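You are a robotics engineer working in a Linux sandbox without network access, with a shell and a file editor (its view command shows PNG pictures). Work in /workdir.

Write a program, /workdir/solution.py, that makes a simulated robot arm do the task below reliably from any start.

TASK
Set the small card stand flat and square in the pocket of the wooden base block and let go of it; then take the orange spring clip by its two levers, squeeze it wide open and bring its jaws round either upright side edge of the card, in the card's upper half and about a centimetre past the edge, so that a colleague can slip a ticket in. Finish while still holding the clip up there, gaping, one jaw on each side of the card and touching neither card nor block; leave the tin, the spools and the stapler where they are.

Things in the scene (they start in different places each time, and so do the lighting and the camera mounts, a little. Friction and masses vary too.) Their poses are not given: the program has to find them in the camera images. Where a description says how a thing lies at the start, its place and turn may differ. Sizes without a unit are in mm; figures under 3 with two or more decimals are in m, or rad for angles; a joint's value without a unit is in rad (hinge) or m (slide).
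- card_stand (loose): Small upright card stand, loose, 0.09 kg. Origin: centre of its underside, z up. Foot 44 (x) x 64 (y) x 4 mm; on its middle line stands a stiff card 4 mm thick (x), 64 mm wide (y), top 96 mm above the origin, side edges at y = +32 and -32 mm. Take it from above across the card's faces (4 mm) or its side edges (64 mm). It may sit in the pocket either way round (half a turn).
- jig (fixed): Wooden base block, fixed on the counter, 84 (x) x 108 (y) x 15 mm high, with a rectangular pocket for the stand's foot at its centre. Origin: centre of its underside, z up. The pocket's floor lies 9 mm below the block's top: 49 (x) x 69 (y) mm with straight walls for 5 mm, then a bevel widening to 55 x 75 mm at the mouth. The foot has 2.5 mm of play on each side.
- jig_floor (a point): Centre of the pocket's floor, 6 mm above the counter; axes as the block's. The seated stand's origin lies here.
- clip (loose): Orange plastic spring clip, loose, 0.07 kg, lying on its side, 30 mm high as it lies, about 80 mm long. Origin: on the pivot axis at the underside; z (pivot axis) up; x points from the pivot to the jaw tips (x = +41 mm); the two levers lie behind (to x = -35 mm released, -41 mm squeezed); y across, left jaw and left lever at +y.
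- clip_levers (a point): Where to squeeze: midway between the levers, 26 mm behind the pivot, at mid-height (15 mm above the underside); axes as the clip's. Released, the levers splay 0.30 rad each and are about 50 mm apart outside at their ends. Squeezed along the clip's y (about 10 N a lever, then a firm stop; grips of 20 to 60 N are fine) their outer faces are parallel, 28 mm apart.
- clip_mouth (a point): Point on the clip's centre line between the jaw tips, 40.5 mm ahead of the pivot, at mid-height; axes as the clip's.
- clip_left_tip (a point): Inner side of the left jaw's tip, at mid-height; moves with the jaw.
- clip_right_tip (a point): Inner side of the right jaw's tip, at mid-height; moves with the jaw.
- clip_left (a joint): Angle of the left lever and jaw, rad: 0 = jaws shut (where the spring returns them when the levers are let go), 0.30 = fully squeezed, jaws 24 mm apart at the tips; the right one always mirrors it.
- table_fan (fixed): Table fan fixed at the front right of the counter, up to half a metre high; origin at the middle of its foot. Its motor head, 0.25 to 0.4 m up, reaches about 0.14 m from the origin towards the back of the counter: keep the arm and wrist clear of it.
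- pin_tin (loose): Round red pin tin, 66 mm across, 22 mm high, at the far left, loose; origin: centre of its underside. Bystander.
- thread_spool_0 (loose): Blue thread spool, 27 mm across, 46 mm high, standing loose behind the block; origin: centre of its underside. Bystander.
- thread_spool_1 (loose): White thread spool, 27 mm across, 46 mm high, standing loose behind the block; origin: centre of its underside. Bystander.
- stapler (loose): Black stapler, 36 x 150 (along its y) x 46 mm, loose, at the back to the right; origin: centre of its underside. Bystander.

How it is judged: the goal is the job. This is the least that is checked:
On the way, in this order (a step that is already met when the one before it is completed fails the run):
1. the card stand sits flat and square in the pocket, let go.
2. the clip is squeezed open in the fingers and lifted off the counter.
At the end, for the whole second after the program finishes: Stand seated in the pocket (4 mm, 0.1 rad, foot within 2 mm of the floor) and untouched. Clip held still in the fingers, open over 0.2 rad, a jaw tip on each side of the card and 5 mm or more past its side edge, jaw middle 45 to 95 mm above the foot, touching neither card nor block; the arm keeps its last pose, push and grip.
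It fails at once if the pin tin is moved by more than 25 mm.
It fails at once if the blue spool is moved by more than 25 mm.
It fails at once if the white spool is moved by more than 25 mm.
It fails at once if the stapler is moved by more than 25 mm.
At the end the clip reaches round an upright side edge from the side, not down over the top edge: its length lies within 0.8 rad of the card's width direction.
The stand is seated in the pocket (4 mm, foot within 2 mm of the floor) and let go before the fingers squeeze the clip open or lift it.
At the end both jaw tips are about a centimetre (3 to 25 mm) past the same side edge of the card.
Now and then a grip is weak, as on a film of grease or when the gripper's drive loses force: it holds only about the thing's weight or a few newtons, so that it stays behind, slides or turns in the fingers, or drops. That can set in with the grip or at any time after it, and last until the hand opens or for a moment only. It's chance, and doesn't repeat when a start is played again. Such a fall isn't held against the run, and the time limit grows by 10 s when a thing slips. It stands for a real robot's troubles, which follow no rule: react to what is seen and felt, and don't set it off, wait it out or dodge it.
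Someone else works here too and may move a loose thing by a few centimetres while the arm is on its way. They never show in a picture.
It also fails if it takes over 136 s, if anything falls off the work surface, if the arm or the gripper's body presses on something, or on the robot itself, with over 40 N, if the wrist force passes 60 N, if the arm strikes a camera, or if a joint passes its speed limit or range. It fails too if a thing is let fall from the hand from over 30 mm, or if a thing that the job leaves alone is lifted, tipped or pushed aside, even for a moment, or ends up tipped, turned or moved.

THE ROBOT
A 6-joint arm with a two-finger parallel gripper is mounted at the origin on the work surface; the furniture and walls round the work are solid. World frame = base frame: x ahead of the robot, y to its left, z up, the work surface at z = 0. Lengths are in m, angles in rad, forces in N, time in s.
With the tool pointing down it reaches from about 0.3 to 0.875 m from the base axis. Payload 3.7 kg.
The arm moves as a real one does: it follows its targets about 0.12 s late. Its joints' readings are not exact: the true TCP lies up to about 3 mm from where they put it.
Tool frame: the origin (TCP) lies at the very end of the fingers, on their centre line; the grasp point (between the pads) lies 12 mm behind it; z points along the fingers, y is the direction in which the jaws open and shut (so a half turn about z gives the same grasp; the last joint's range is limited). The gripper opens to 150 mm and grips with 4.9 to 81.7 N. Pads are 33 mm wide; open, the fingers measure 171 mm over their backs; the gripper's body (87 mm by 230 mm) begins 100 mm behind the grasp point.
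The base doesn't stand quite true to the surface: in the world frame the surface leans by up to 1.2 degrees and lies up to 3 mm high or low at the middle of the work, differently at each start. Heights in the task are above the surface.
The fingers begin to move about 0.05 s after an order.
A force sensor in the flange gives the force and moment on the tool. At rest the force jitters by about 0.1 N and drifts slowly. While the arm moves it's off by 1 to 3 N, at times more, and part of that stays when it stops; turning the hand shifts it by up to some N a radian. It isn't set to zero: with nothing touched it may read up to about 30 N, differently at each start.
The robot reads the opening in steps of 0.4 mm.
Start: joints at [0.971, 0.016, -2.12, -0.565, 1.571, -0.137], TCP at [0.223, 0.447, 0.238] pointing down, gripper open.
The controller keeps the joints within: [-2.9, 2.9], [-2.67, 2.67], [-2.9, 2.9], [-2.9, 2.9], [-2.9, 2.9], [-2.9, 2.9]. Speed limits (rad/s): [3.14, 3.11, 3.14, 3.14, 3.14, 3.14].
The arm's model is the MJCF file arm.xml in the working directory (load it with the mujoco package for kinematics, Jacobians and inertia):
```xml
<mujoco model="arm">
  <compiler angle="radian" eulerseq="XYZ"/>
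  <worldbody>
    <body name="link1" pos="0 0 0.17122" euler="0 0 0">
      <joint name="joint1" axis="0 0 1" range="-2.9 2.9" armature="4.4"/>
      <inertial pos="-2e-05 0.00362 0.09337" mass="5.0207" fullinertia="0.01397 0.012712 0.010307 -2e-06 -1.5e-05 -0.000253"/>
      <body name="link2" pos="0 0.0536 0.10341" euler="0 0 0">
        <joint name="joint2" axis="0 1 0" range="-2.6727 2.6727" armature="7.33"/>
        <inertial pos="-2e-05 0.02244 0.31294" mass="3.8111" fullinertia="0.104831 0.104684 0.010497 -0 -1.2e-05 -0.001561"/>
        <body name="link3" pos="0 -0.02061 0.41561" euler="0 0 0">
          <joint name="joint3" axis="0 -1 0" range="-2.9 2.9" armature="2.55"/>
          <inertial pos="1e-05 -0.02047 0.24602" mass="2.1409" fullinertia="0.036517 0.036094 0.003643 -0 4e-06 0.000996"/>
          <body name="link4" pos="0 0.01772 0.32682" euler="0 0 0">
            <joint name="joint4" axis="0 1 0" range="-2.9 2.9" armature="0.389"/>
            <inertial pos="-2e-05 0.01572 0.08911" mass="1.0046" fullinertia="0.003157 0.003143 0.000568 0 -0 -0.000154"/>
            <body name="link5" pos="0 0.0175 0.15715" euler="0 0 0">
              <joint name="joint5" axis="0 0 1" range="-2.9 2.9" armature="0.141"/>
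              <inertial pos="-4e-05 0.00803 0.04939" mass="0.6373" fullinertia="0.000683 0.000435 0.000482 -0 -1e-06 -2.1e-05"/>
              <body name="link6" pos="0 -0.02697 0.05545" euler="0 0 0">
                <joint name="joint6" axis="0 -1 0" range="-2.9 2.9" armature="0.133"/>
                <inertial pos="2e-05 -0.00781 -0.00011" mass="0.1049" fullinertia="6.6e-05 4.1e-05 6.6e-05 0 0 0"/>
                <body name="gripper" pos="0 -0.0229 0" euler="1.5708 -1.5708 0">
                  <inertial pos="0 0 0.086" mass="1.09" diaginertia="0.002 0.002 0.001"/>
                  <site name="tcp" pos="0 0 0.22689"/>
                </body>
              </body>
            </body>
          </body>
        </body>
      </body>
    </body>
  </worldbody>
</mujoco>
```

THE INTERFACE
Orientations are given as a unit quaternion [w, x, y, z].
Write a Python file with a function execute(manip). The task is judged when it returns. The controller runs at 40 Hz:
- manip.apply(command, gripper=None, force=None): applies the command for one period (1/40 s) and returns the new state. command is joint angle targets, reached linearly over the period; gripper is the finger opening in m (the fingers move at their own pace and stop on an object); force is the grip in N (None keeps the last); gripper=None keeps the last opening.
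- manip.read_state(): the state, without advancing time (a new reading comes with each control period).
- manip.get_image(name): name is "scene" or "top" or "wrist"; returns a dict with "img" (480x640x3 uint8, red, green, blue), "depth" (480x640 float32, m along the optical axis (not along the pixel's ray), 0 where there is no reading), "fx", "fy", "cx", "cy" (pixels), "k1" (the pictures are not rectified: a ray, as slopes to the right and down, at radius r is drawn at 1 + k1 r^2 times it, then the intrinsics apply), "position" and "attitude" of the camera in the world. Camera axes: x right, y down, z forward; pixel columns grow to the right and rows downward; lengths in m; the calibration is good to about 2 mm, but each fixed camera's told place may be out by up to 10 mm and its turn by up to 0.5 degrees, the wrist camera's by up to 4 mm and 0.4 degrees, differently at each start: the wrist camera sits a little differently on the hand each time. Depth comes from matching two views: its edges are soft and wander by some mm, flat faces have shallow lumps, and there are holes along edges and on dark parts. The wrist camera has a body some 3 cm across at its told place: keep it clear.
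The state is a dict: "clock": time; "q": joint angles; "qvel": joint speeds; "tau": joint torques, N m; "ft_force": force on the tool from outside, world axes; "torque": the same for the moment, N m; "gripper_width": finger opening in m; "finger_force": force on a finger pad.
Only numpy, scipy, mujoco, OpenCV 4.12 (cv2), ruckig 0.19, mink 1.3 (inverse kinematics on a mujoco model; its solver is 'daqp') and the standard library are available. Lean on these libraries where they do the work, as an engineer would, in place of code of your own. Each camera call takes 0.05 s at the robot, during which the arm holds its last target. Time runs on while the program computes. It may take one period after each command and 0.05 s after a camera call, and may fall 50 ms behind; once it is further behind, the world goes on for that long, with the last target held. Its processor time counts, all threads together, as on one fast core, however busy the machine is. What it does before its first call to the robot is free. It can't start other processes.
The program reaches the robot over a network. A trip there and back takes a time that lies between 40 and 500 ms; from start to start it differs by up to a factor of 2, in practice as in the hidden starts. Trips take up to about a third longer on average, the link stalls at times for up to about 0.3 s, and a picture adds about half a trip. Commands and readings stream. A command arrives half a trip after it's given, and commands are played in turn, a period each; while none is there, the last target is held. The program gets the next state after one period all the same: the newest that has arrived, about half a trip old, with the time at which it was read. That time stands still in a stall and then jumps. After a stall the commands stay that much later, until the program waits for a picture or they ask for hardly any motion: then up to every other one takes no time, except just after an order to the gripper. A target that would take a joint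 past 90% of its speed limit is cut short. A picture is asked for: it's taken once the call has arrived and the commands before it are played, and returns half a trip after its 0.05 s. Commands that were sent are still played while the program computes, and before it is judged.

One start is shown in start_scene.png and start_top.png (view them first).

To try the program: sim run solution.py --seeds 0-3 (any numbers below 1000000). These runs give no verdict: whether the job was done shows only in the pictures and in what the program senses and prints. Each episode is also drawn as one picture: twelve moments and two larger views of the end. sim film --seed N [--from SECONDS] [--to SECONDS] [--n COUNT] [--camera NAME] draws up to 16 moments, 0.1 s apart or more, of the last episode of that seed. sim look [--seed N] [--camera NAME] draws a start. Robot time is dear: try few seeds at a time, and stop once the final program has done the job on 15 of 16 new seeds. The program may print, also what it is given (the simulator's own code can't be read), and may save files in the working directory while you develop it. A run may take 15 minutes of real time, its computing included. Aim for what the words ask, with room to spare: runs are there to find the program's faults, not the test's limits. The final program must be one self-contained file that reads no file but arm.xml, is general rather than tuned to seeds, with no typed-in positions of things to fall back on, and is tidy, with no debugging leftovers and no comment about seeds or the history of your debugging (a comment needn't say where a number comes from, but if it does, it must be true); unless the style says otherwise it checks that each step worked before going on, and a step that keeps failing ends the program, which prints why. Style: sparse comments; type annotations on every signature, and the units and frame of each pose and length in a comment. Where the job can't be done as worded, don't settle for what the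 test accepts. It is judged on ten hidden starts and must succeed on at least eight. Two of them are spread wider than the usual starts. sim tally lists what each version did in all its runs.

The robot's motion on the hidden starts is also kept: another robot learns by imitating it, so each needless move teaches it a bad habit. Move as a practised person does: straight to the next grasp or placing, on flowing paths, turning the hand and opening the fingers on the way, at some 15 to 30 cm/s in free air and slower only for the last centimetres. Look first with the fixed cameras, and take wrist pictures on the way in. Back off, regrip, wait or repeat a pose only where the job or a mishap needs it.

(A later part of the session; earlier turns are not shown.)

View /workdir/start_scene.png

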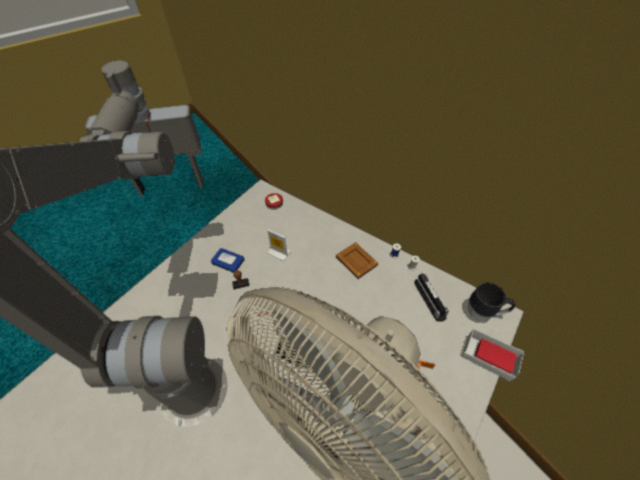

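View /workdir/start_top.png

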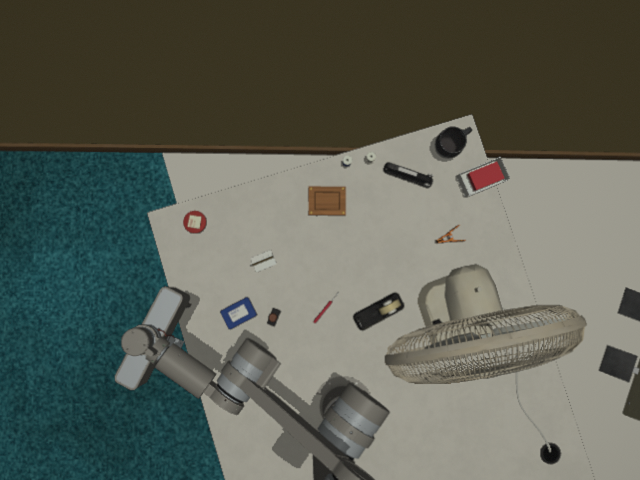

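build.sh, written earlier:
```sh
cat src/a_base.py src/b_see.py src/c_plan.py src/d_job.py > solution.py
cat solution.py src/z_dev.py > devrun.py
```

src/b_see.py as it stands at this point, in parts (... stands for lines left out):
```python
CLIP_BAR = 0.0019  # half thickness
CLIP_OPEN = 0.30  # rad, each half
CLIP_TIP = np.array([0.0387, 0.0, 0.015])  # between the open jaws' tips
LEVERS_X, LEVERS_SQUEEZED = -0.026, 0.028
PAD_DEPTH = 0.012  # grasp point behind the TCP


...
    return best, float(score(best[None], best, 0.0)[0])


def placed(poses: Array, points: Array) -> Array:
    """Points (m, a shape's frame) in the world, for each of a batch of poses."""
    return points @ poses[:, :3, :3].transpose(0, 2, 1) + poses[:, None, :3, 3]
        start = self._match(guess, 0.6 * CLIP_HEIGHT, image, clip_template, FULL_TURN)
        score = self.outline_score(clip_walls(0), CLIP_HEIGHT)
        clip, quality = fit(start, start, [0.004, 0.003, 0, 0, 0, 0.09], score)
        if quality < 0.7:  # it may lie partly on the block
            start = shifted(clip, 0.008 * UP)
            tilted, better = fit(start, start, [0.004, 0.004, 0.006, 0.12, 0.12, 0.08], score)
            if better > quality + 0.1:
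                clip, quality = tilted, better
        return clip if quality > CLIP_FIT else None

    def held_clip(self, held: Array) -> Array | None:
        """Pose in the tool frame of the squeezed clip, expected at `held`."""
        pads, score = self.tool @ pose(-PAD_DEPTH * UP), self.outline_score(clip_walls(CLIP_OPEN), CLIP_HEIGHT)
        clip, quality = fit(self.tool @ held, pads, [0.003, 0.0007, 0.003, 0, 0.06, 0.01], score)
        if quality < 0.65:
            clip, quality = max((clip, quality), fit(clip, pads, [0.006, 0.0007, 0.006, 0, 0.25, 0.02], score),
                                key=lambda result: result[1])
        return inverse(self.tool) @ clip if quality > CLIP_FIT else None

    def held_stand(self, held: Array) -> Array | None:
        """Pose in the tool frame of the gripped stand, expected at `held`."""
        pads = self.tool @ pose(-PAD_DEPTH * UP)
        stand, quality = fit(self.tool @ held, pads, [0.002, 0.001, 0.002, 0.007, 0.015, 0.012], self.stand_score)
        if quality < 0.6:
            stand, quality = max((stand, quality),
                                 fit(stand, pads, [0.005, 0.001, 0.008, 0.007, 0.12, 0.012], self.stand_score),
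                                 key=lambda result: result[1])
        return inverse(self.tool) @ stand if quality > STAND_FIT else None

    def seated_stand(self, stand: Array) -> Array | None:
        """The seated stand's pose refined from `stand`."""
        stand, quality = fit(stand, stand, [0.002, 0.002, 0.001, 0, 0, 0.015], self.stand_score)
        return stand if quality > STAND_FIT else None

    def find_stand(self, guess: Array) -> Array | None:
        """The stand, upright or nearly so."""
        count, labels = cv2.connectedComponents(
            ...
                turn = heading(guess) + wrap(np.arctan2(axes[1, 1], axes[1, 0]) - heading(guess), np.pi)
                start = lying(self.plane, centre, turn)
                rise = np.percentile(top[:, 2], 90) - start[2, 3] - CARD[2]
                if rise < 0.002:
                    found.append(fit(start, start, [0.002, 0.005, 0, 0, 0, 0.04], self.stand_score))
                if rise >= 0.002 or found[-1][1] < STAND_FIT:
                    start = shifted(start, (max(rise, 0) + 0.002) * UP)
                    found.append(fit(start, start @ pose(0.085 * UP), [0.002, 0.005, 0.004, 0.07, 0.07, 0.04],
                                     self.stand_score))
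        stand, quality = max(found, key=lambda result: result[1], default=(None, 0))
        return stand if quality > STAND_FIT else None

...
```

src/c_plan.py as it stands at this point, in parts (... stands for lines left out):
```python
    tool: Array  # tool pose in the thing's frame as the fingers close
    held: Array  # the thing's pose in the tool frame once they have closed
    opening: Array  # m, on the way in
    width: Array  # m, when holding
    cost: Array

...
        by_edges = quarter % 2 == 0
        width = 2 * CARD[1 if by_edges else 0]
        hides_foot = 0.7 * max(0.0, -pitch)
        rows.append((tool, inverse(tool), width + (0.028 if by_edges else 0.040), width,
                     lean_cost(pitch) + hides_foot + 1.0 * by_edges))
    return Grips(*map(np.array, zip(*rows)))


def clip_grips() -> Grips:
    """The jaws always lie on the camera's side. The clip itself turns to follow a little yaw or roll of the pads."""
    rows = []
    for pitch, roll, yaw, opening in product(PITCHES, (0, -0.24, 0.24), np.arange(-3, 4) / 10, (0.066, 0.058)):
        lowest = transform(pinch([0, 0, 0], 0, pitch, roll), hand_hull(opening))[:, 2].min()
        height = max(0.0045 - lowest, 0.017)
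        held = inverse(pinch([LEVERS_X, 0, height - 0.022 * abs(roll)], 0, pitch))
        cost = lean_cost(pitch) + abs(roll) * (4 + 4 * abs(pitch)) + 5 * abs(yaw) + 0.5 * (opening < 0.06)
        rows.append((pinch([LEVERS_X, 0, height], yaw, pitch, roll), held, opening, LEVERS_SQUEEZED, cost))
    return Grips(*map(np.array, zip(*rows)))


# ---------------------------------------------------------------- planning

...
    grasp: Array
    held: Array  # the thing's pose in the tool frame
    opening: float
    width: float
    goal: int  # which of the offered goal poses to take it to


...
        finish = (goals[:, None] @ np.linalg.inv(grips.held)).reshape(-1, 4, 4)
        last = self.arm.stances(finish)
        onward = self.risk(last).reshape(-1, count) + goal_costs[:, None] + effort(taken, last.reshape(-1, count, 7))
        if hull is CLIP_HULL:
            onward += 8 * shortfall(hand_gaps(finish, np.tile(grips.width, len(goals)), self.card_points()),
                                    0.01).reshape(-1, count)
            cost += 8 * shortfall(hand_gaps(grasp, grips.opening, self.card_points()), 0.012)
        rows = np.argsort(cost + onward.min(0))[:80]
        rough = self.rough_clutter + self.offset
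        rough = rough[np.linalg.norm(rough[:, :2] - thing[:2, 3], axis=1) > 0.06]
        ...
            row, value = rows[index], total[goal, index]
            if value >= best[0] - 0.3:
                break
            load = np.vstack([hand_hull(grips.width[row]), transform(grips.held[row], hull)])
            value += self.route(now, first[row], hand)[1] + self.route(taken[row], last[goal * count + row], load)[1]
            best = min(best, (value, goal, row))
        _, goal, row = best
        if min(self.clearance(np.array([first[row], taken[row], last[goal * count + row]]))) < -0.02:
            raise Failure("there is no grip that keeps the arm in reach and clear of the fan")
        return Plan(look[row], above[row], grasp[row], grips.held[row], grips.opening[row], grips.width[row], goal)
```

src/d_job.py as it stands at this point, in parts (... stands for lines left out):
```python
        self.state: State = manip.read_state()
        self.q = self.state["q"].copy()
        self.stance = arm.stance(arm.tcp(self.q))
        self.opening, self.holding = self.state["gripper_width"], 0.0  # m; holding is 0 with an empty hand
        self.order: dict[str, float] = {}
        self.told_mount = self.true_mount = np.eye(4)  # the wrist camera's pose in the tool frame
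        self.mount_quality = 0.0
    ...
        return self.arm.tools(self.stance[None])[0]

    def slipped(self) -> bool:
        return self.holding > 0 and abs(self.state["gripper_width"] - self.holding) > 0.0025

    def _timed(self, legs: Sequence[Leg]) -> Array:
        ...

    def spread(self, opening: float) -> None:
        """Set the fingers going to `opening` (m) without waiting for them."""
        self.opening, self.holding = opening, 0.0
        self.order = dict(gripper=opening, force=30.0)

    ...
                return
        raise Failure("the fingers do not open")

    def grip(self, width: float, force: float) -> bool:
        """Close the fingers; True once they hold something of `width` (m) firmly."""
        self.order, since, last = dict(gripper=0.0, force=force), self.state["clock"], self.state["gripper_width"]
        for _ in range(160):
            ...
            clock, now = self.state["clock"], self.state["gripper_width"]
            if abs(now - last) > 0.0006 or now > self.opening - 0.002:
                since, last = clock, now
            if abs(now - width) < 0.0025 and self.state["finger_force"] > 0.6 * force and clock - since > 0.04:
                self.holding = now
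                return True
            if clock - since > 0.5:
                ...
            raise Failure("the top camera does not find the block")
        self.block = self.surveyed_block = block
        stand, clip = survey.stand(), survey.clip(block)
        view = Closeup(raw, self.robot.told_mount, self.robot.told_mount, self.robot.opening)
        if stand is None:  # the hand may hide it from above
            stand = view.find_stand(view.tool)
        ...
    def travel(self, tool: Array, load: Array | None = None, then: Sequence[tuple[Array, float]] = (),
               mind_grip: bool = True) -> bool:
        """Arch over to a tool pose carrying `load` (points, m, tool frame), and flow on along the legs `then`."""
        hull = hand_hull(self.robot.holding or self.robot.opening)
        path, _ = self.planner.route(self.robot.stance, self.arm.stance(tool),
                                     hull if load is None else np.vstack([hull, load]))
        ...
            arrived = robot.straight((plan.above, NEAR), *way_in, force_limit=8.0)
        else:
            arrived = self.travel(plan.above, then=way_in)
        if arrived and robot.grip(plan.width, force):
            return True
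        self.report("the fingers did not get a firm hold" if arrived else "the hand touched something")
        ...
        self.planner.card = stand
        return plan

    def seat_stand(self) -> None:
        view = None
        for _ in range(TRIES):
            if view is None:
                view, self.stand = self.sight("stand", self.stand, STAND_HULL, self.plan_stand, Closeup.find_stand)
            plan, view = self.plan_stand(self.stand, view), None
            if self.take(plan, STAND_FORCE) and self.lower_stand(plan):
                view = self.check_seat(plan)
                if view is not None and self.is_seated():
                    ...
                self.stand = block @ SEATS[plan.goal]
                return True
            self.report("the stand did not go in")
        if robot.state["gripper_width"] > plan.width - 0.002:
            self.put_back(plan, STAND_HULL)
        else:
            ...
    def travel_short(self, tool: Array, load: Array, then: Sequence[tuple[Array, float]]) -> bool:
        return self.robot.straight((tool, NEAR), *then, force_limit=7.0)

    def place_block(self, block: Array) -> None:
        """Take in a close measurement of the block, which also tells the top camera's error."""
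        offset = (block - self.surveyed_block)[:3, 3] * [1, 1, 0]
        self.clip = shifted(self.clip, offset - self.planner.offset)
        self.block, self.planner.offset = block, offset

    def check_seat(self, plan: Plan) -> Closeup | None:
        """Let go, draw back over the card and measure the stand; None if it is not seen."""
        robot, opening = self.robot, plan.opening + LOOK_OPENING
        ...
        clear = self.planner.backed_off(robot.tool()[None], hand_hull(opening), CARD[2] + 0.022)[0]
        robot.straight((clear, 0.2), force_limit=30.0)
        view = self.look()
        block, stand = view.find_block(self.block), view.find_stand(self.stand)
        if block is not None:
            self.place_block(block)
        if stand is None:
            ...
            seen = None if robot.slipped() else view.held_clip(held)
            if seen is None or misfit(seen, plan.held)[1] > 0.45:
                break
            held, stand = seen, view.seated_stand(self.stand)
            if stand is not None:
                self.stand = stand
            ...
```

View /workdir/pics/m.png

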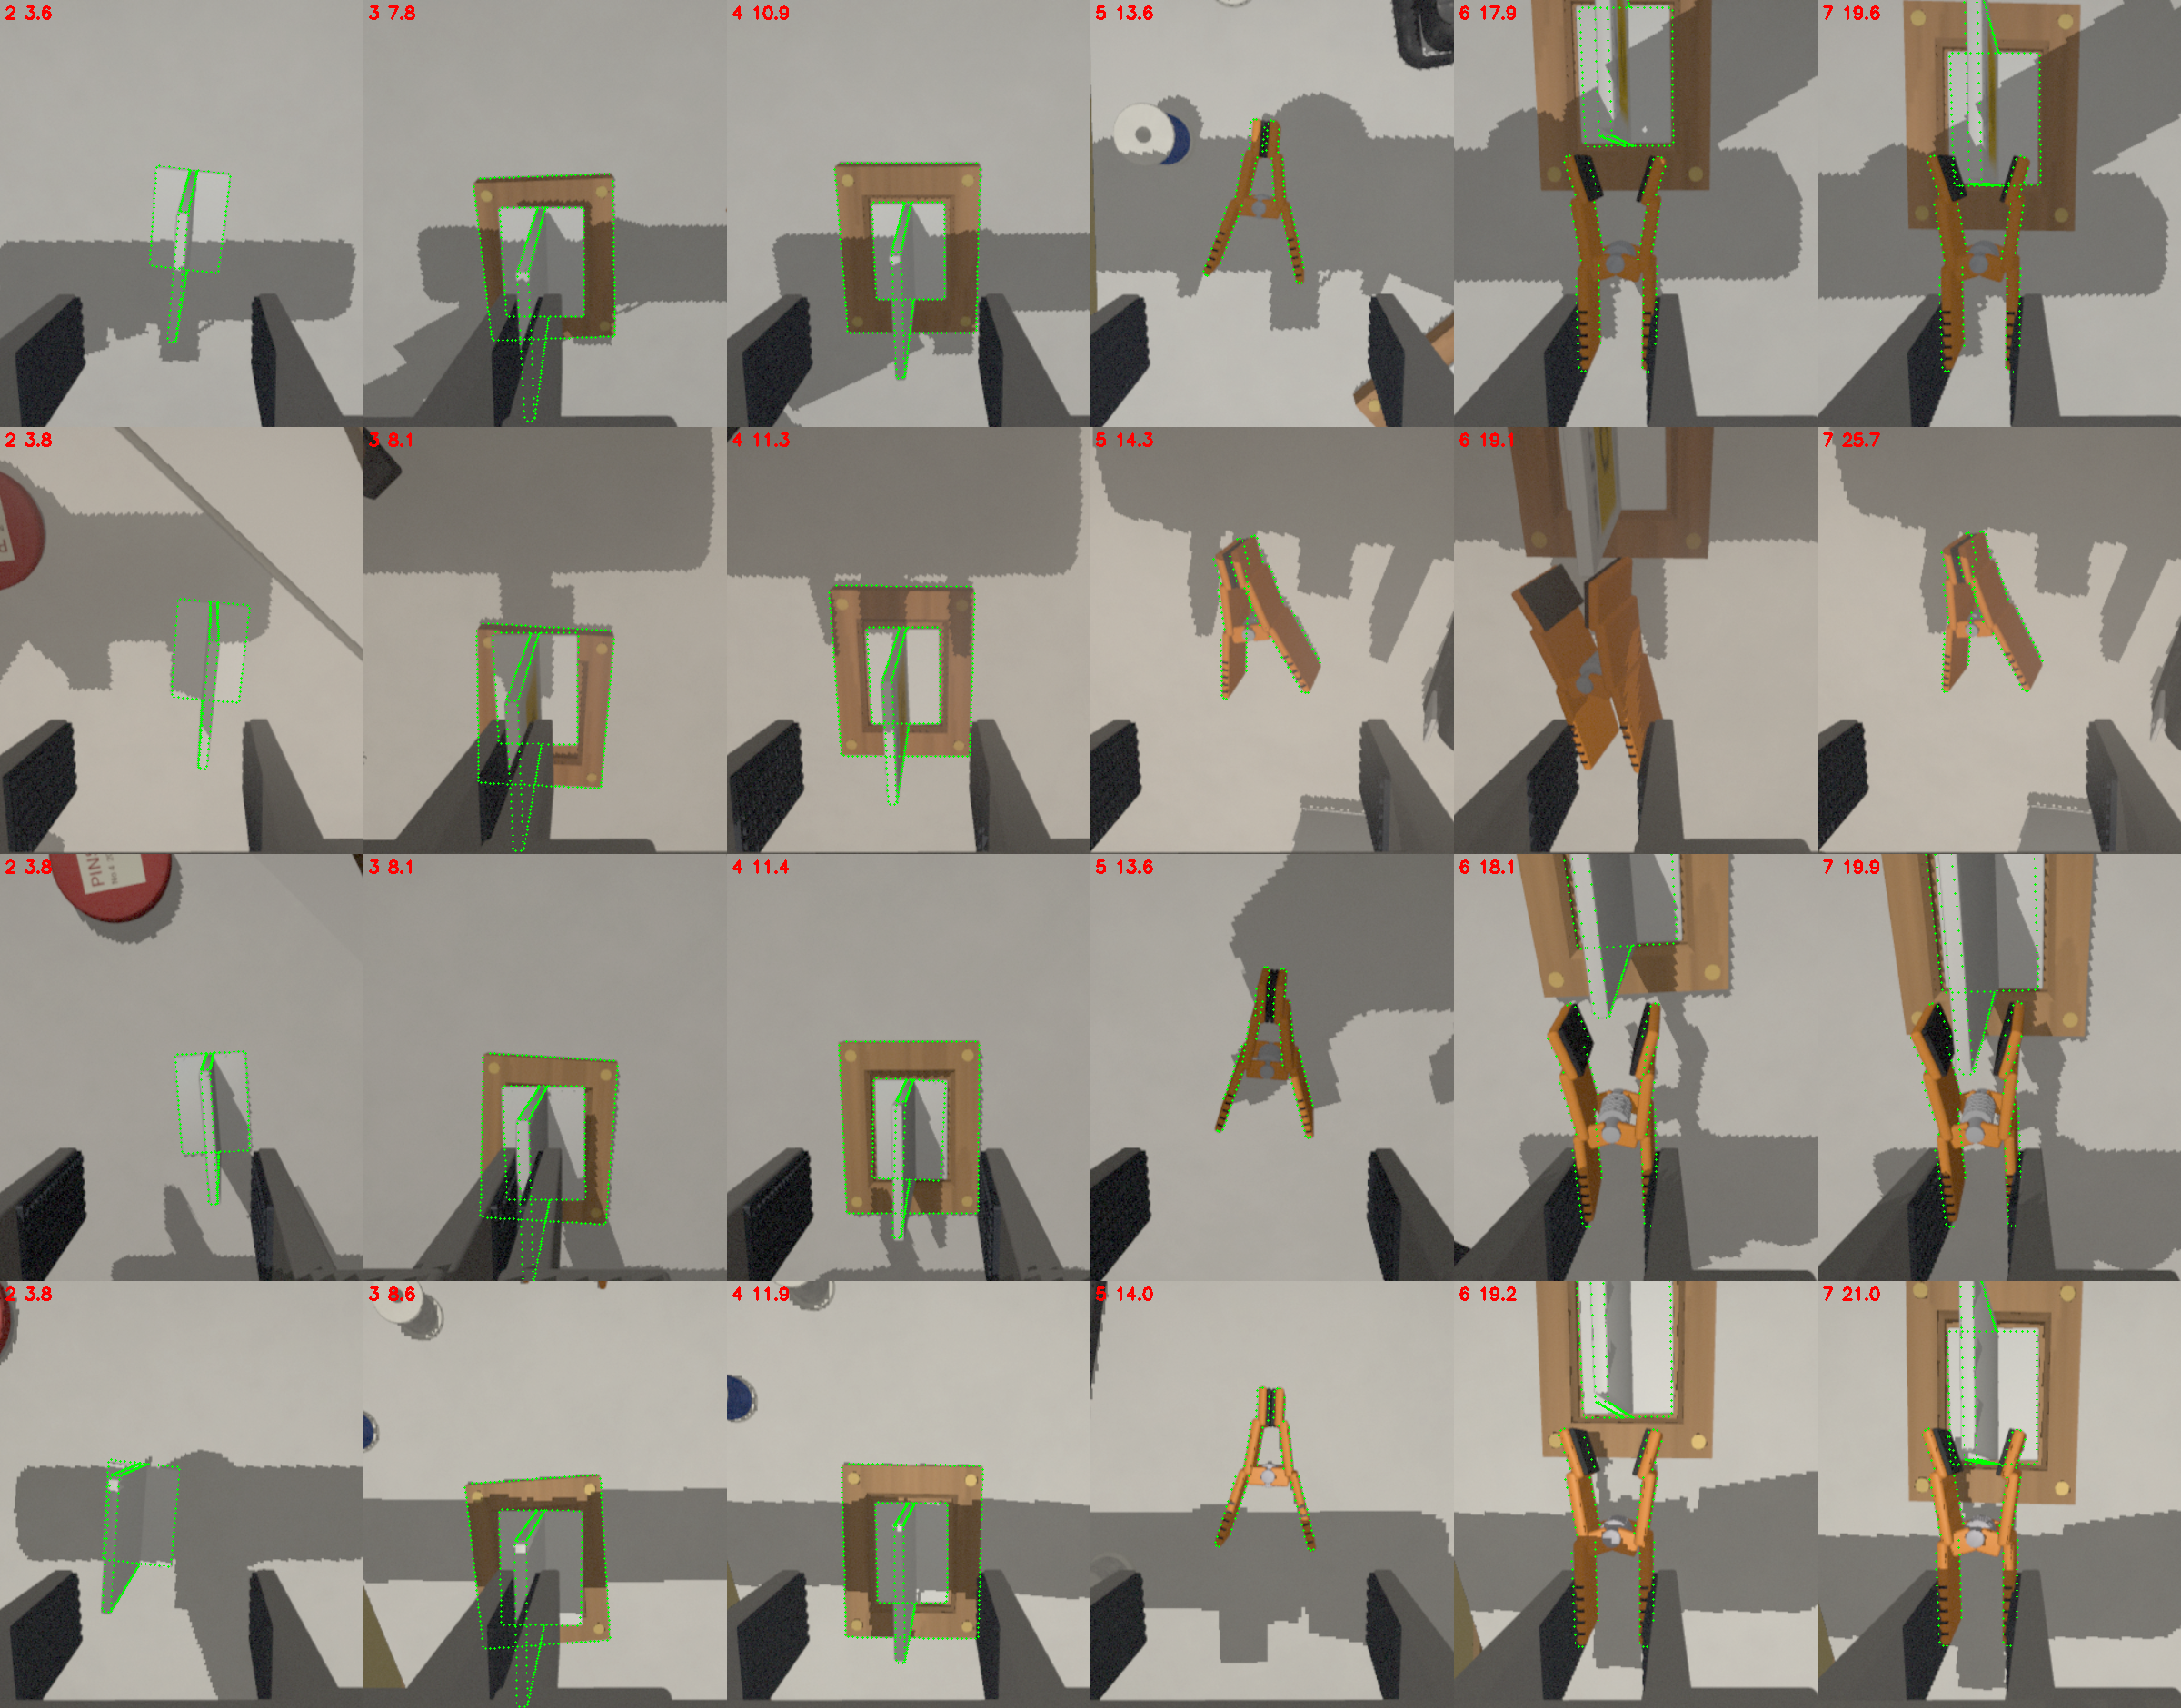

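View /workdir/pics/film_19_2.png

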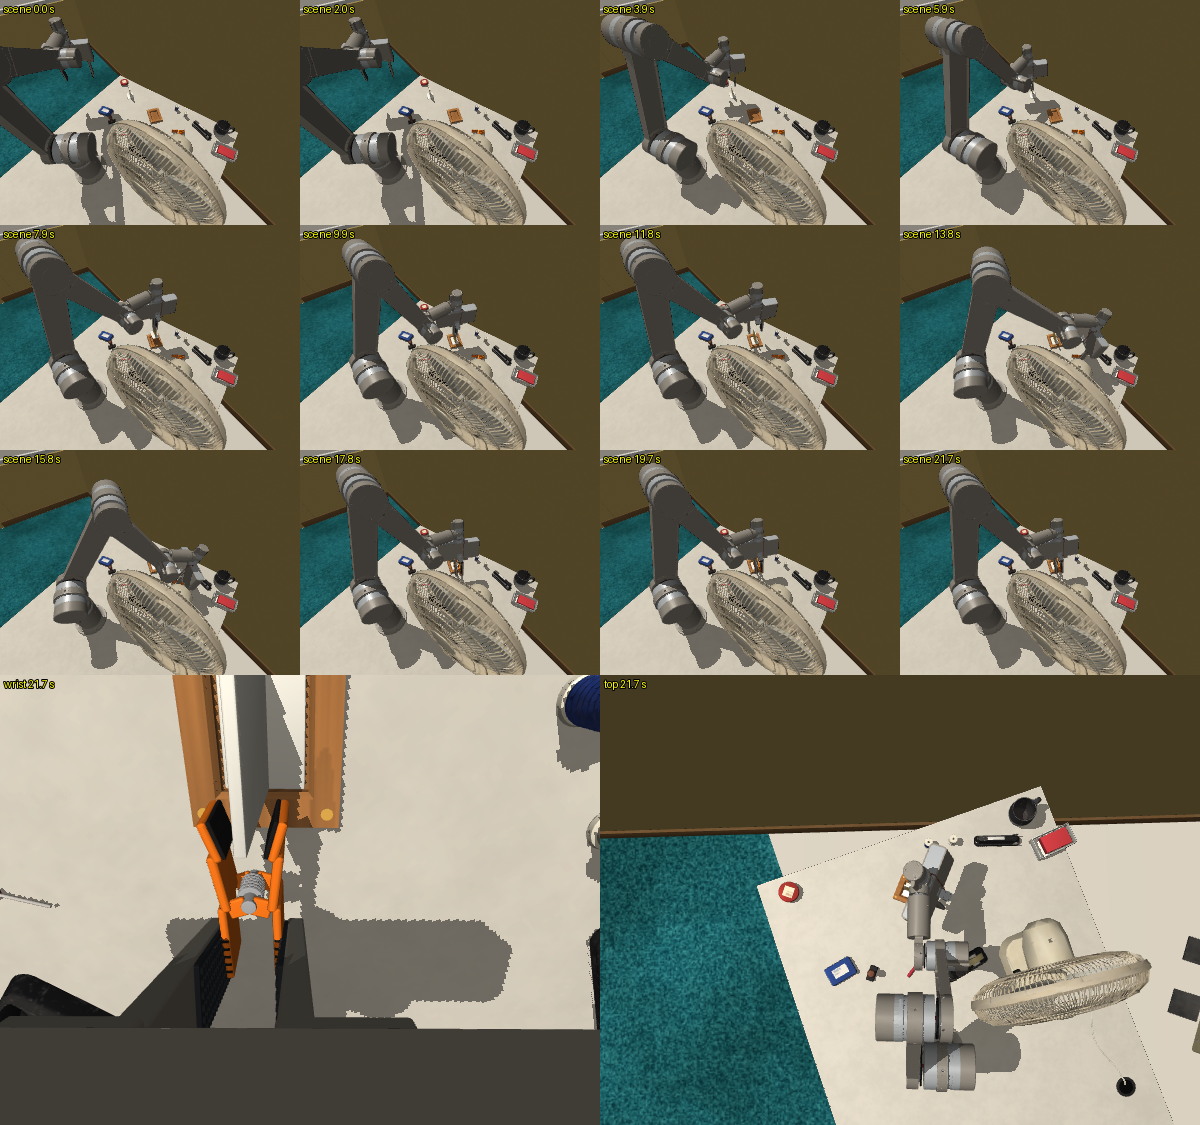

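```bash
cd /workdir; cat > ed.py <<'E'
def sub(f,*pairs):
    s=open('src/'+f).read()
    for a,b in zip(pairs[::2],pairs[1::2]):
        if isinstance(a,tuple):
            i=s.index(a[0]);j=s.index(a[1],i);s=s[:i]+b+s[j:]
        else:
            assert a in s,a
            s=s.replace(a,b)
    open('src/'+f,'w').write(s)
E
python - <<'E'
from ed import sub
sub('b_see.py',
("    def held_clip","    def held_stand"),'''    def held_clip(self, held: Array) -> Array | None:
        """Pose in the tool frame of the squeezed clip, expected at `held`."""
        pads, score = self.tool @ pose(-PAD_DEPTH * UP), self.outline_score(clip_walls(CLIP_OPEN), CLIP_HEIGHT)
        clip, quality = fit(self.tool @ held, pads, [0.003, 0.001, 0.003, 0.02, 0.06, 0.02], score)
        if quality < 0.6:
            clip, quality = fit_again(clip, quality, pads, [0.005, 0.002, 0.005, 0.12, 0.2, 0.1], score)
        return inverse(self.tool) @ clip if quality > CLIP_FIT else None

''',
("            stand, quality = max((stand, quality),","        return inverse(self.tool) @ stand"),'''            stand, quality = fit_again(stand, quality, pads, [0.005, 0.001, 0.008, 0.007, 0.12, 0.012], self.stand_score)
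''',
("    def seated_stand","    def find_stand"),'''    def seated_stand(self, stand: Array, least: float) -> Array | None:
        """The pose near `stand` of a stand that is flat on the pocket's floor, if it scores at least `least`."""
        start = shifted(lying(self.plane, stand[:3, 3], heading(stand)), POCKET_FLOOR * UP)
        stand, quality = fit(start, start, [0.002, 0.002, 0.0004, 0.004, 0.004, 0.02], self.stand_score)
        return stand if quality > least else None

''',
("                if rise < 0.002:","        stand, quality = max(found"),'''                start = shifted(start, rise * (rise > 0.003) * UP)
                stand, quality = fit(start, start, [0.002, 0.005, 0.002 * (rise > 0.003), 0, 0, 0.04], self.stand_score)
                if quality < 0.68:  # it may be tilted on the pocket's rim
                    stand, quality = fit_again(stand, quality, stand @ pose(0.085 * UP),
                                               [0.002, 0.005, 0.004, 0.09, 0.09, 0.04], self.stand_score)
                found.append((stand, quality))
''',
("        if quality < 0.7:  # it may lie","        return clip if quality"),'''        if quality < 0.6:  # it may lie partly on the block
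            clip, quality = fit_again(clip, quality, clip, [0.004, 0.004, 0.009, 0.12, 0.15, 0.08], score)
''',
"def placed(",'''def fit_again(found: Array, quality: float, pivot: Array, spread: Sequence[float], score: Score) -> tuple[Array, float]:
    """A wider search from a poor fit; its result is taken if it is clearly better."""
    wide, _ = fit(found, pivot, spread, score)
    wide, better = fit(wide, pivot, np.array(spread) / 4, score)
    return (wide, better) if better > quality + 0.04 else (found, quality)


def placed(''',
"LEVERS_X, LEVERS_SQUEEZED = -0.026, 0.028\n","LEVERS_X, LEVERS_SQUEEZED = -0.025, 0.028\nSQUEEZE_SHIFT = 0.005  # the pivot moves forward as the levers' ends are pinched\n")
sub('c_plan.py',
"    width: Array  # m, when holding","    widths: Array  # m, least and greatest opening when holding",
"width + (0.028 if by_edges else 0.040), width,","width + (0.028 if by_edges else 0.040), (width - 0.002, width + 0.003),",
'''The clip itself turns to follow a little yaw or roll of the pads."""''','''A little yaw or roll gives a skewed hold, for want of better."""''',
("        held = inverse(pinch([LEVERS_X","    return Grips(*map(np.array, zip(*rows)))\n\n\n# ---"),'''        tool = pinch([LEVERS_X, 0, height], yaw, pitch, roll)
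        widths = (LEVERS_SQUEEZED - 0.004, LEVERS_SQUEEZED + 0.002 + 0.025 * np.hypot(yaw, roll))
        cost = lean_cost(pitch) + abs(roll) * (14 + 4 * abs(pitch)) + 10 * abs(yaw) + 0.5 * (opening < 0.06)
        rows.append((tool, inverse(tool) @ pose([SQUEEZE_SHIFT, 0, 0]), opening, widths, cost))
''',
"    width: float\n","    widths: Array\n",
("        if hull is CLIP_HULL:","        rows = np.argsort"),'''        card = self.card_points()
        onward += 8 * shortfall(hand_gaps(finish, np.full(len(finish), grips.widths.min()), card), 0.01).reshape(-1, count)
        cost += 8 * shortfall(hand_gaps(grasp, grips.opening, card), 0.012)
''',
"hand_hull(grips.width[row])","hand_hull(grips.widths[row, 1])","grips.width[row], goal","grips.widths[row], goal")
sub('d_job.py',
'''        self.opening, self.holding = self.state["gripper_width"], 0.0  # m; holding is 0 with an empty hand
''','''        self.opening = self.state["gripper_width"]  # m
        self.holding: Array | None = None  # least and greatest opening (m) that go with the thing in the hand
''',
'''self.holding > 0 and abs(self.state["gripper_width"] - self.holding) > 0.0025''','''self.holding is not None and not self.holding[0] < self.state["gripper_width"] < self.holding[1]''',
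"self.opening, self.holding = opening, 0.0","self.opening, self.holding = opening, None",
'''    def grip(self, width: float, force: float) -> bool:
        """Close the fingers; True once they hold something of `width` (m) firmly."""''','''    def grip(self, widths: Array, force: float) -> bool:
        """Close the fingers; True once they firmly hold something with a width between `widths` (m)."""''',
"abs(now - width) < 0.0025 and","widths[0] < now < widths[1] and",
"self.holding = now","self.opening, self.holding = now, widths",
"self.robot.holding or self.robot.opening","self.robot.opening",
"robot.grip(plan.width,","robot.grip(plan.widths,",
"> plan.width - 0.002","> plan.widths[0]",
"view.seated_stand(self.stand)","view.seated_stand(self.stand, STAND_FIT)",
'''        block, stand = view.find_block(self.block), view.find_stand(self.stand)
''','''        block, stand = view.find_block(self.block), view.seated_stand(self.stand, 0.68)
        if stand is None:
            stand = view.find_stand(self.stand)
''',
'''    def seat_stand(self) -> None:
        view = None
''','''    def seat_stand(self) -> None:
        view, stand = self.sight("stand", self.stand, STAND_HULL, self.plan_stand, Closeup.find_stand)
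        offset = (stand - self.stand)[:3, 3] * [1, 1, 0]
        if np.linalg.norm(offset) < 0.025:  # small enough to be the top camera's own error
            self.correct_survey(offset)
        self.stand = stand
''',
("    def place_block","    def check_seat"),'''    def correct_survey(self, offset: Array) -> None:
        """Shift what only the top camera has seen, now that its positions are known to be `offset` (m) short."""
        self.clip = shifted(self.clip, offset - self.planner.offset)
        self.block, self.planner.offset = shifted(self.surveyed_block, offset), offset

    def place_block(self, block: Array) -> None:
        self.correct_survey((block - self.surveyed_block)[:3, 3] * [1, 1, 0])
        self.block = block

''')
E
sh build.sh; sim run devrun.py --seeds 1,4-10
```

```text
seed 1: ran (27.63 s, 1.75 s of it while the program computed)
  peaks (forces smoothed over 0.04 s; joint_speed as a share of its limit): {'wrist_N': 12.07, 'joint_speed': 0.5}
  printed:
    data/r_1799217145.584.pkl
       pick ([1.571, 0.175, -0.0], np.int64(0), np.float64(0.044), [153.0, 148.0, 40.0]) 
       fingertips [-0.4, -2.5, -1.1] [0.84]
       find_stand (([571.6, 295.8, -0.3], [-0.614, 0.012, -0.013]), 'd', [10.7, -15.8, -0.3]) [0.77]
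       pick ([1.571, 0.0, -0.0], np.int64(0), np.float64(0.044), [167.0, 163.0, 31.0]) 
       grip (True, 5.8833, 0.0049, 22.0) 
       STOP 6.95 0.000353 0.0 [ 0.9 -6.3 -2.5] [ 4.830e-01  1.900e-01  1.310e-01 -7.000e-03 -1.000e-03 -1.000e+00
     -1.401e+00]
      7.6 s: the stand slipped
       pick ([1.571, 0.0, -0.0], np.int64(0), np.float64(0.044), [166.0, 163.0, 31.0]) 
       find_stand (([568.0, 293.6, -0.8], [-0.586, 0.013, -0.013]), 'd', [14.4, 20.1, -0.1]) [0.74]
       pick ([1.571, 0.0, -0.0], np.int64(0), np.float64(0.044), [167.0, 164.0, 31.0]) 
       grip (True, 11.2833, 0.0049, 22.0) 
       held_stand ([-0.1, 1.2, -0.3], [0.006, 0.011, 0.002]) [0.77]
       find_block (([417.2, 108.9, 2.4], [0.449, 0.02, 0.002]), 'd', [-0.5, -5.3, 2.4]) [0.74]
       find_block (([417.2, 109.1, 2.3], [0.45, 0.02, 0.002]), 'd', [-0.0, 0.2, -0.1]) [0.74]
       seated_stand (([417.5, 108.4, 8.3], [0.436, 0.023, 0.002]), 'd', [0.2, -0.5, -0.1]) [0.81]
       is_seated ([-0.1, -0.8, 6.0], [-0.014, 0.003, 0.0]) 
     16.6 s: the stand is seated
       pick ([0.042, 0.169, 0.244], np.int64(5), np.float64(0.066), [14.0, 10.0, 59.0]) 
       find_clip (([539.5, -232.1, 0.8], [2.099, -0.006, 0.022]), 'd', [-0.7, 0.8, 0.8]) [0.77]
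       pick ([0.042, 0.169, 0.244], np.int64(5), np.float64(0.066), [19.0, 12.0, 59.0]) 
       grip (True, 21.8083, 0.0293, 35.3) 
       held_clip ([1.0, -1.0, -0.6], [-0.023, 0.019, -0.078]) [0.75]
       seated_stand (([418.2, 108.4, 8.1], [0.446, 0.018, 0.003]), 'd', [0.7, 0.0, -0.3]) [0.94]
       held_clip ([0.5, -0.1, -0.9], [-0.016, -0.032, -0.027]) [0.71]
       seated_stand (([418.4, 108.6, 8.1], [0.452, 0.019, -0.001]), 'd', [0.2, 0.2, 0.0]) [0.83]
     25.9 s: the open clip is round the card's edge
seed 4: ran (23.69 s, 1.5 s of it while the program computed)
  peaks (forces smoothed over 0.04 s; joint_speed as a share of its limit): {'wrist_N': 5.78, 'joint_speed': 0.2}
  printed:
    data/r_1799217146.405.pkl
       pick ([1.571, 0.0, -0.0], np.int64(0), np.float64(0.044), [138.0, 135.0, 57.0]) 
       fingertips [2.2, 0.2, 2.2] [0.73]
       find_stand (([576.7, 223.8, -0.9], [-0.442, 0.009, -0.012]), 'd', [7.1, -8.6, -0.9]) [0.84]
       pick ([1.571, 0.0, -0.0], np.int64(0), np.float64(0.044), [148.0, 144.0, 59.0]) 
       grip (True, 6.6917, 0.0049, 22.0) 
       held_stand ([-0.6, -0.9, 0.4], [-0.002, 0.007, 0.004]) [0.8]
       find_block (([504.5, 94.1, 0.5], [-0.417, 0.01, -0.013]), 'd', [3.3, -0.3, 0.5]) [0.82]
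       find_block (([504.2, 94.1, 0.6], [-0.419, 0.01, -0.013]), 'd', [-0.3, -0.0, 0.1]) [0.81]
       seated_stand (([505.1, 95.3, 6.8], [-0.4, 0.016, -0.009]), 'd', [0.6, 1.2, 0.3]) [0.77]
       is_seated ([0.3, 1.4, 6.2], [0.019, 0.006, 0.003]) 
     12.2 s: the stand is seated
       pick ([-0.0, 0.349, -0.0], np.int64(5), np.float64(0.066), [41.0, 40.0, 69.0]) 
       find_clip (([624.9, -210.8, 1.3], [1.349, 0.011, 0.015]), 'd', [3.7, 1.1, 1.3]) [0.83]
       pick ([-0.0, 0.349, -0.0], np.int64(5), np.float64(0.066), [46.0, 46.0, 69.0]) 
       grip (True, 17.5083, 0.0268, 37.9) 
       held_clip ([2.0, -0.1, 1.7], [-0.008, 0.032, 0.013]) [0.64]
       seated_stand (([504.6, 94.4, 7.8], [-0.407, 0.014, -0.015]), 'd', [-0.5, -0.9, 1.1]) [0.78]
       held_clip ([0.6, -0.1, 1.6], [0.002, -0.013, 0.007]) [0.6]
       seated_stand (([503.9, 93.5, 7.6], [-0.412, 0.018, -0.015]), 'd', [-0.7, -0.9, -0.2]) [0.78]
     21.9 s: the open clip is round the card's edge
seed 5: ran (27.09 s, 1.47 s of it while the program computed)
  peaks (forces smoothed over 0.04 s; joint_speed as a share of its limit): {'wrist_N': 5.95, 'joint_speed': 0.54}
  printed:
    data/r_1799217146.192.pkl
       pick ([-1.571, 0.698, 0.0], np.int64(1), np.float64(0.044), [56.0, 50.0, 115.0]) 
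       fingertips [4.6, 1.2, 0.4] [0.75]
       find_stand (([479.8, -244.3, -4.9], [1.452, -0.012, 0.001]), 'd', [-0.8, -0.2, -4.9]) [0.75]
       pick ([-1.571, 0.698, -0.0], np.int64(1), np.float64(0.044), [57.0, 51.0, 115.0]) 
       grip (True, 8.1667, 0.0049, 22.0) 
       held_stand ([-0.6, 1.0, -0.3], [-0.002, -0.001, 0.005]) [0.88]
       find_block (([595.2, 80.5, 1.2], [-0.217, 0.001, 0.016]), 'd', [6.0, -1.3, 1.2]) [0.81]
       find_block (([595.4, 80.4, 1.1], [-0.218, 0.001, 0.015]), 'd', [0.2, -0.1, -0.1]) [0.84]
       seated_stand (([595.6, 80.5, 7.1], [2.925, -0.001, -0.013]), 'd', [0.5, 0.1, -0.1]) [0.86]
       is_seated ([0.2, 0.3, 6.1], [-3.14, 0.0, 0.003]) 
     14.9 s: the stand is seated
       pick ([0.2, 0.0, -0.0], np.int64(5), np.float64(0.066), [171.0, 157.0, 117.0]) 
       find_clip (([534.7, 318.9, 3.2], [-2.652, 0.005, -0.01]), 'd', [-3.7, 1.5, 3.2]) [0.92]
       pick ([0.2, 0.175, -0.0], np.int64(5), np.float64(0.066), [152.0, 139.0, 116.0]) 
       grip (True, 21.1917, 0.0314, 34.7) 
       held_clip ([2.2, -1.4, 0.2], [-0.056, 0.028, -0.014]) [0.74]
       seated_stand (([594.0, 81.8, 5.7], [2.936, -0.002, -0.008]), 'd', [-1.6, 1.3, -1.4]) [0.94]
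       held_clip ([0.0, 0.1, -0.5], [-0.006, -0.01, 0.0]) [0.76]
       seated_stand (([593.6, 80.6, 5.5], [2.929, -0.001, -0.01]), 'd', [-0.4, -1.2, -0.2]) [0.88]
     25.4 s: the open clip is round the card's edge
seed 6: ran (22.91 s, 1.56 s of it while the program computed)
  peaks (forces smoothed over 0.04 s; joint_speed as a share of its limit): {'wrist_N': 5.62, 'joint_speed': 0.54}
  printed:
    data/r_1799217146.332.pkl
       pick ([-1.571, -0.175, -0.0], np.int64(0), np.float64(0.044), [55.0, 44.0, 75.0]) 
       fingertips [0.7, 1.3, -2.2] [0.84]
       find_stand (([568.6, -151.1, 2.6], [-0.173, 0.012, -0.003]), 'd', [-6.6, 7.7, 2.6]) [0.76]
       pick ([-1.571, -0.175, -0.0], np.int64(0), np.float64(0.044), [60.0, 47.0, 74.0]) 
       grip (True, 6.85, 0.0049, 22.0) 
       held_stand ([0.9, 0.8, -0.5], [0.011, -0.011, -0.001]) [0.83]
       find_block (([528.9, 63.5, 4.0], [-0.126, 0.011, -0.002]), 'd', [8.5, -2.1, 4.0]) [0.86]
       find_block (([528.9, 63.0, 3.9], [-0.123, 0.011, -0.002]), 'd', [-0.0, -0.5, -0.1]) [0.85]
       seated_stand (([529.4, 63.2, 9.9], [-0.137, 0.001, -0.007]), 'd', [0.4, -0.3, -0.1]) [0.81]
       is_seated ([0.4, 0.2, 6.0], [-0.013, -0.01, -0.004]) 
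     12.2 s: the stand is seated
       pick ([0.0, 0.0, -0.0], np.int64(0), np.float64(0.066), [141.0, 156.0, 111.0]) 
       find_clip (([514.2, 277.3, 4.6], [0.431, 0.012, 0.008]), 'd', [0.3, -1.8, 4.6]) [0.88]
       pick ([-0.0, 0.0, -0.0], np.int64(0), np.float64(0.066), [140.0, 156.0, 111.0]) 
       grip (True, 16.75, 0.0268, 38.0) 
       held_clip ([-0.3, -0.1, -0.1], [0.003, 0.057, 0.005]) [0.81]
       seated_stand (([529.3, 65.4, 10.1], [-0.136, 0.003, -0.0]), 'd', [-0.1, 2.1, 0.2]) [0.71]
       held_clip ([0.6, -0.2, -0.9], [-0.003, -0.021, -0.014]) [0.77]
       seated_stand (([528.5, 64.9, 10.1], [-0.127, 0.01, -0.002]), 'd', [-0.8, -0.5, -0.1]) [0.72]
     21.2 s: the open clip is round the card's edge
seed 7: ran (21.04 s, 1.52 s of it while the program computed)
  peaks (forces smoothed over 0.04 s; joint_speed as a share of its limit): {'wrist_N': 7.37, 'joint_speed': 0.53}
  printed:
    data/r_1799217199.531.pkl
       pick ([1.571, 0.0, -0.0], np.int64(0), np.float64(0.044), [147.0, 135.0, 44.0]) 
       fingertips [0.9, -0.7, -1.4] [0.84]
       find_stand (([570.6, 231.0, 4.0], [-0.626, -0.002, 0.014]), 'd', [-9.8, -0.8, 4.0]) [0.7]
       pick ([1.571, 0.0, -0.0], np.int64(0), np.float64(0.044), [156.0, 141.0, 44.0]) 
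       grip (True, 6.025, 0.0049, 22.0) 
       held_stand ([1.0, -0.1, -0.4], [-0.003, -0.006, -0.0]) [0.79]
       find_block (([436.0, 107.7, 1.1], [-0.273, -0.006, 0.012]), 'd', [5.8, -3.6, 1.1]) [0.86]
       find_block (([436.3, 107.7, 0.9], [-0.271, -0.006, 0.012]), 'd', [0.3, 0.0, -0.1]) [0.86]
       seated_stand (([435.0, 109.2, 7.2], [-0.255, 0.003, 0.009]), 'd', [-0.9, 1.6, 0.1]) [0.74]
       is_seated ([-1.6, 1.2, 6.2], [0.017, 0.01, -0.003]) 
     11.2 s: the stand is seated
       pick ([0.0, 0.349, -0.0], np.int64(5), np.float64(0.066), [48.0, 41.0, 46.0]) 
       find_clip (([458.7, -41.0, -0.7], [-0.03, -0.006, 0.013]), 'd', [-4.6, 1.3, -0.7]) [0.89]
       pick ([0.0, 0.349, -0.0], np.int64(5), np.float64(0.066), [39.0, 34.0, 46.0]) 
       grip (True, 15.5083, 0.0268, 38.0) 
       held_clip ([0.9, -0.2, 2.2], [0.003, 0.041, 0.02]) [0.68]
       seated_stand (([434.8, 107.5, 7.2], [-0.264, -0.006, 0.011]), 'd', [-0.2, -1.7, 0.1]) [0.83]
       held_clip ([0.6, -0.0, 1.0], [-0.004, -0.025, 0.001]) [0.62]
       seated_stand (([434.2, 108.0, 7.3], [-0.266, 0.003, 0.011]), 'd', [-0.6, 0.5, 0.0]) [0.79]
     19.4 s: the open clip is round the card's edge
seed 8: ran (25.09 s, 1.48 s of it while the program computed)
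  peaks (forces smoothed over 0.04 s; joint_speed as a share of its limit): {'wrist_N': 5.92, 'joint_speed': 0.54}; upsets: ['card_stand was moved 16 mm at 4.7 s']
  printed:
    data/r_1799217201.182.pkl
       pick ([1.571, 0.524, -0.0], np.int64(0), np.float64(0.044), [59.0, 22.0, 155.0]) 
       fingertips [0.1, -0.9, -0.3] [0.89]
       find_stand (([525.5, -256.5, -0.1], [-1.163, -0.005, -0.009]), 'd', [3.6, 16.1, -0.1]) [0.78]
       pick ([1.571, 0.524, -0.0], np.int64(0), np.float64(0.044), [59.0, 21.0, 153.0]) 
       grip (True, 7.7833, 0.0049, 22.0) 
       held_stand ([0.1, 1.2, 0.2], [-0.012, -0.001, -0.006]) [0.84]
       find_block (([506.1, 157.5, -0.2], [0.285, 0.003, -0.002]), 'd', [-0.5, -15.6, -0.2]) [0.88]
       find_block (([506.0, 157.4, -0.2], [0.284, 0.003, -0.003]), 'd', [-0.2, -0.2, -0.0]) [0.87]
       seated_stand (([507.0, 157.1, 6.0], [0.29, 0.002, -0.002]), 'd', [0.9, -0.4, 0.3]) [0.86]
       is_seated ([0.9, -0.5, 6.3], [0.006, -0.001, 0.001]) 
     14.2 s: the stand is seated
       pick ([0.0, -0.175, -0.0], np.int64(0), np.float64(0.066), [112.0, 143.0, 164.0]) 
       find_clip (([371.6, 423.1, -1.8], [1.374, 0.006, 0.002]), 'd', [0.6, 1.7, -1.8]) [0.83]
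       pick ([0.0, -0.175, -0.0], np.int64(0), np.float64(0.066), [114.0, 146.0, 164.0]) 
       grip (True, 18.825, 0.0268, 38.0) 
       held_clip ([-0.2, -0.1, 2.5], [0.01, 0.069, 0.008]) [0.8]
       seated_stand (([504.9, 159.3, 4.8], [0.312, 0.007, -0.001]), 'd', [-2.1, 2.1, -1.2]) [0.78]
       held_clip ([0.4, -0.3, 0.2], [-0.006, -0.025, -0.013]) [0.75]
       seated_stand (([503.7, 160.7, 4.9], [0.332, 0.012, -0.005]), 'd', [-1.3, 1.4, 0.1]) [0.67]
     23.4 s: the open clip is round the card's edge
seed 9: ran (27.83 s, 1.63 s of it while the program computed)
  peaks (forces smoothed over 0.04 s; joint_speed as a share of its limit): {'wrist_N': 5.7, 'joint_speed': 0.54}; upsets: ['card_stand was moved 22 mm at 4.8 s']
  printed:
    data/r_1799217205.181.pkl
       pick ([1.571, 0.349, -0.0], np.int64(0), np.float64(0.044), [34.0, 36.0, 31.0]) 
       fingertips [1.7, 2.1, -2.0] [0.6]
       find_stand (([598.0, -213.6, 1.0], [0.712, 0.018, 0.007]), 'd', [-32.8, -11.6, 1.0]) [0.76]
       pick ([0.0, 0.349, -0.0], np.int64(0), np.float64(0.092), [61.0, 45.0, 95.0]) 
       grip (True, 8.5167, 0.0635, 22.0) 
       fingertips [0.6, 0.1, -1.8] [0.49]
       held_stand ([-0.7, -0.1, -0.7], [0.01, -0.006, 0.0]) [0.85]
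       find_block (([484.5, 27.5, 0.5], [0.276, 0.01, -0.007]), 'd', [-9.5, -6.5, 0.5]) [0.54]
       fingertips [-0.0, -0.1, 0.5] [0.78]
       find_block (([484.7, 27.5, 1.0], [0.279, 0.01, -0.008]), 'd', [0.2, -0.0, 0.5]) [0.62]
       seated_stand (([485.4, 26.7, 6.8], [0.274, 0.01, -0.008]), 'd', [0.8, -0.8, 0.2]) [0.84]
       is_seated ([0.4, -0.9, 5.7], [-0.005, 0.0, 0.0]) 
     14.5 s: the stand is seated
       pick ([-0.1, 0.0, -0.0], np.int64(0), np.float64(0.066), [183.0, 184.0, 38.0]) 
       find_clip (([367.1, 423.3, -0.8], [-2.571, -0.021, 0.002]), 'd', [2.4, 2.8, -0.8]) [0.73]
       pick ([-0.2, -0.175, -0.0], np.int64(0), np.float64(0.066), [181.0, 183.0, 66.0]) 
       grip (True, 20.0083, 0.0307, 35.0) 
       held_clip ([0.8, 0.3, -0.9], [0.039, 0.05, 0.009]) [0.69]
       seated_stand (([486.5, 28.9, 7.4], [0.272, 0.01, -0.013]), 'd', [1.1, 2.2, 0.6]) [0.73]
       held_clip ([0.2, 0.1, 0.1], [0.001, -0.009, 0.002]) [0.62]
       seated_stand (([484.0, 30.2, 7.1], [0.307, 0.023, -0.011]), 'd', [-2.5, 1.3, -0.3]) [0.67]
     26.1 s: the open clip is round the card's edge
seed 10: ran (21.32 s, 1.58 s of it while the program computed)
  peaks (forces smoothed over 0.04 s; joint_speed as a share of its limit): {'wrist_N': 6.22, 'joint_speed': 0.54}
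  printed:
    data/r_1799217225.760.pkl
       pick ([-1.571, -0.175, -0.0], np.int64(0), np.float64(0.044), [145.0, 130.0, 48.0]) 
       fingertips [-0.6, -2.4, 1.1] [0.82]
       find_stand (([438.3, 261.8, 1.6], [1.123, -0.002, 0.01]), 'd', [3.9, -14.1, 1.6]) [0.8]
       pick ([-1.571, -0.175, -0.0], np.int64(0), np.float64(0.044), [134.0, 124.0, 50.0]) 
       grip (True, 5.475, 0.0049, 22.0) 
       held_stand ([0.2, 0.6, -0.2], [0.003, -0.006, -0.004]) [0.78]
       find_block (([474.7, 43.1, -0.6], [-0.349, 0.01, -0.003]), 'd', [0.8, 5.2, -0.6]) [0.86]
       find_block (([474.6, 43.2, -0.7], [-0.348, 0.01, -0.003]), 'd', [-0.1, 0.1, -0.1]) [0.85]
       seated_stand (([475.5, 41.9, 5.4], [-0.343, 0.002, -0.006]), 'd', [0.7, -1.2, 0.0]) [0.85]
       is_seated ([1.2, -0.9, 6.1], [0.006, -0.008, -0.003]) 
     10.6 s: the stand is seated
       pick ([0.0, 0.698, -0.0], np.int64(5), np.float64(0.066), [63.0, 48.0, 87.0]) 
       find_clip (([473.8, -219.4, -0.1], [0.66, 0.007, 0.017]), 'd', [-3.8, -4.6, -0.1]) [0.84]
       pick ([-0.0, 0.524, -0.0], np.int64(5), np.float64(0.066), [32.0, 25.0, 51.0]) 
       grip (True, 15.95, 0.0268, 38.0) 
       held_clip ([1.0, 0.1, -0.4], [-0.003, -0.004, 0.033]) [0.67]
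       seated_stand (([473.7, 40.4, 7.5], [-0.352, 0.016, -0.001]), 'd', [-1.8, -1.5, 2.1]) [0.82]
       held_clip ([0.4, 0.1, 0.4], [-0.003, -0.004, -0.003]) [0.63]
       seated_stand (([473.8, 40.2, 7.5], [-0.355, 0.016, 0.003]), 'd', [0.0, -0.2, -0.1]) [0.78]
     19.7 s: the open clip is round the card's edge
seed 1 drawn, picture: /workdir/pics/film_27_1.png
seed 4 drawn, picture: /workdir/pics/film_27_4.png
seed 5 drawn, picture: /workdir/pics/film_27_5.png
seed 6 drawn, picture: /workdir/pics/film_27_6.png
seed 7 drawn, picture: /workdir/pics/film_27_7.png
seed 8 drawn, picture: /workdir/pics/film_27_8.png
seed 9 drawn, picture: /workdir/pics/film_27_9.png
seed 10 drawn, picture: /workdir/pics/film_27_10.png
8 run
```

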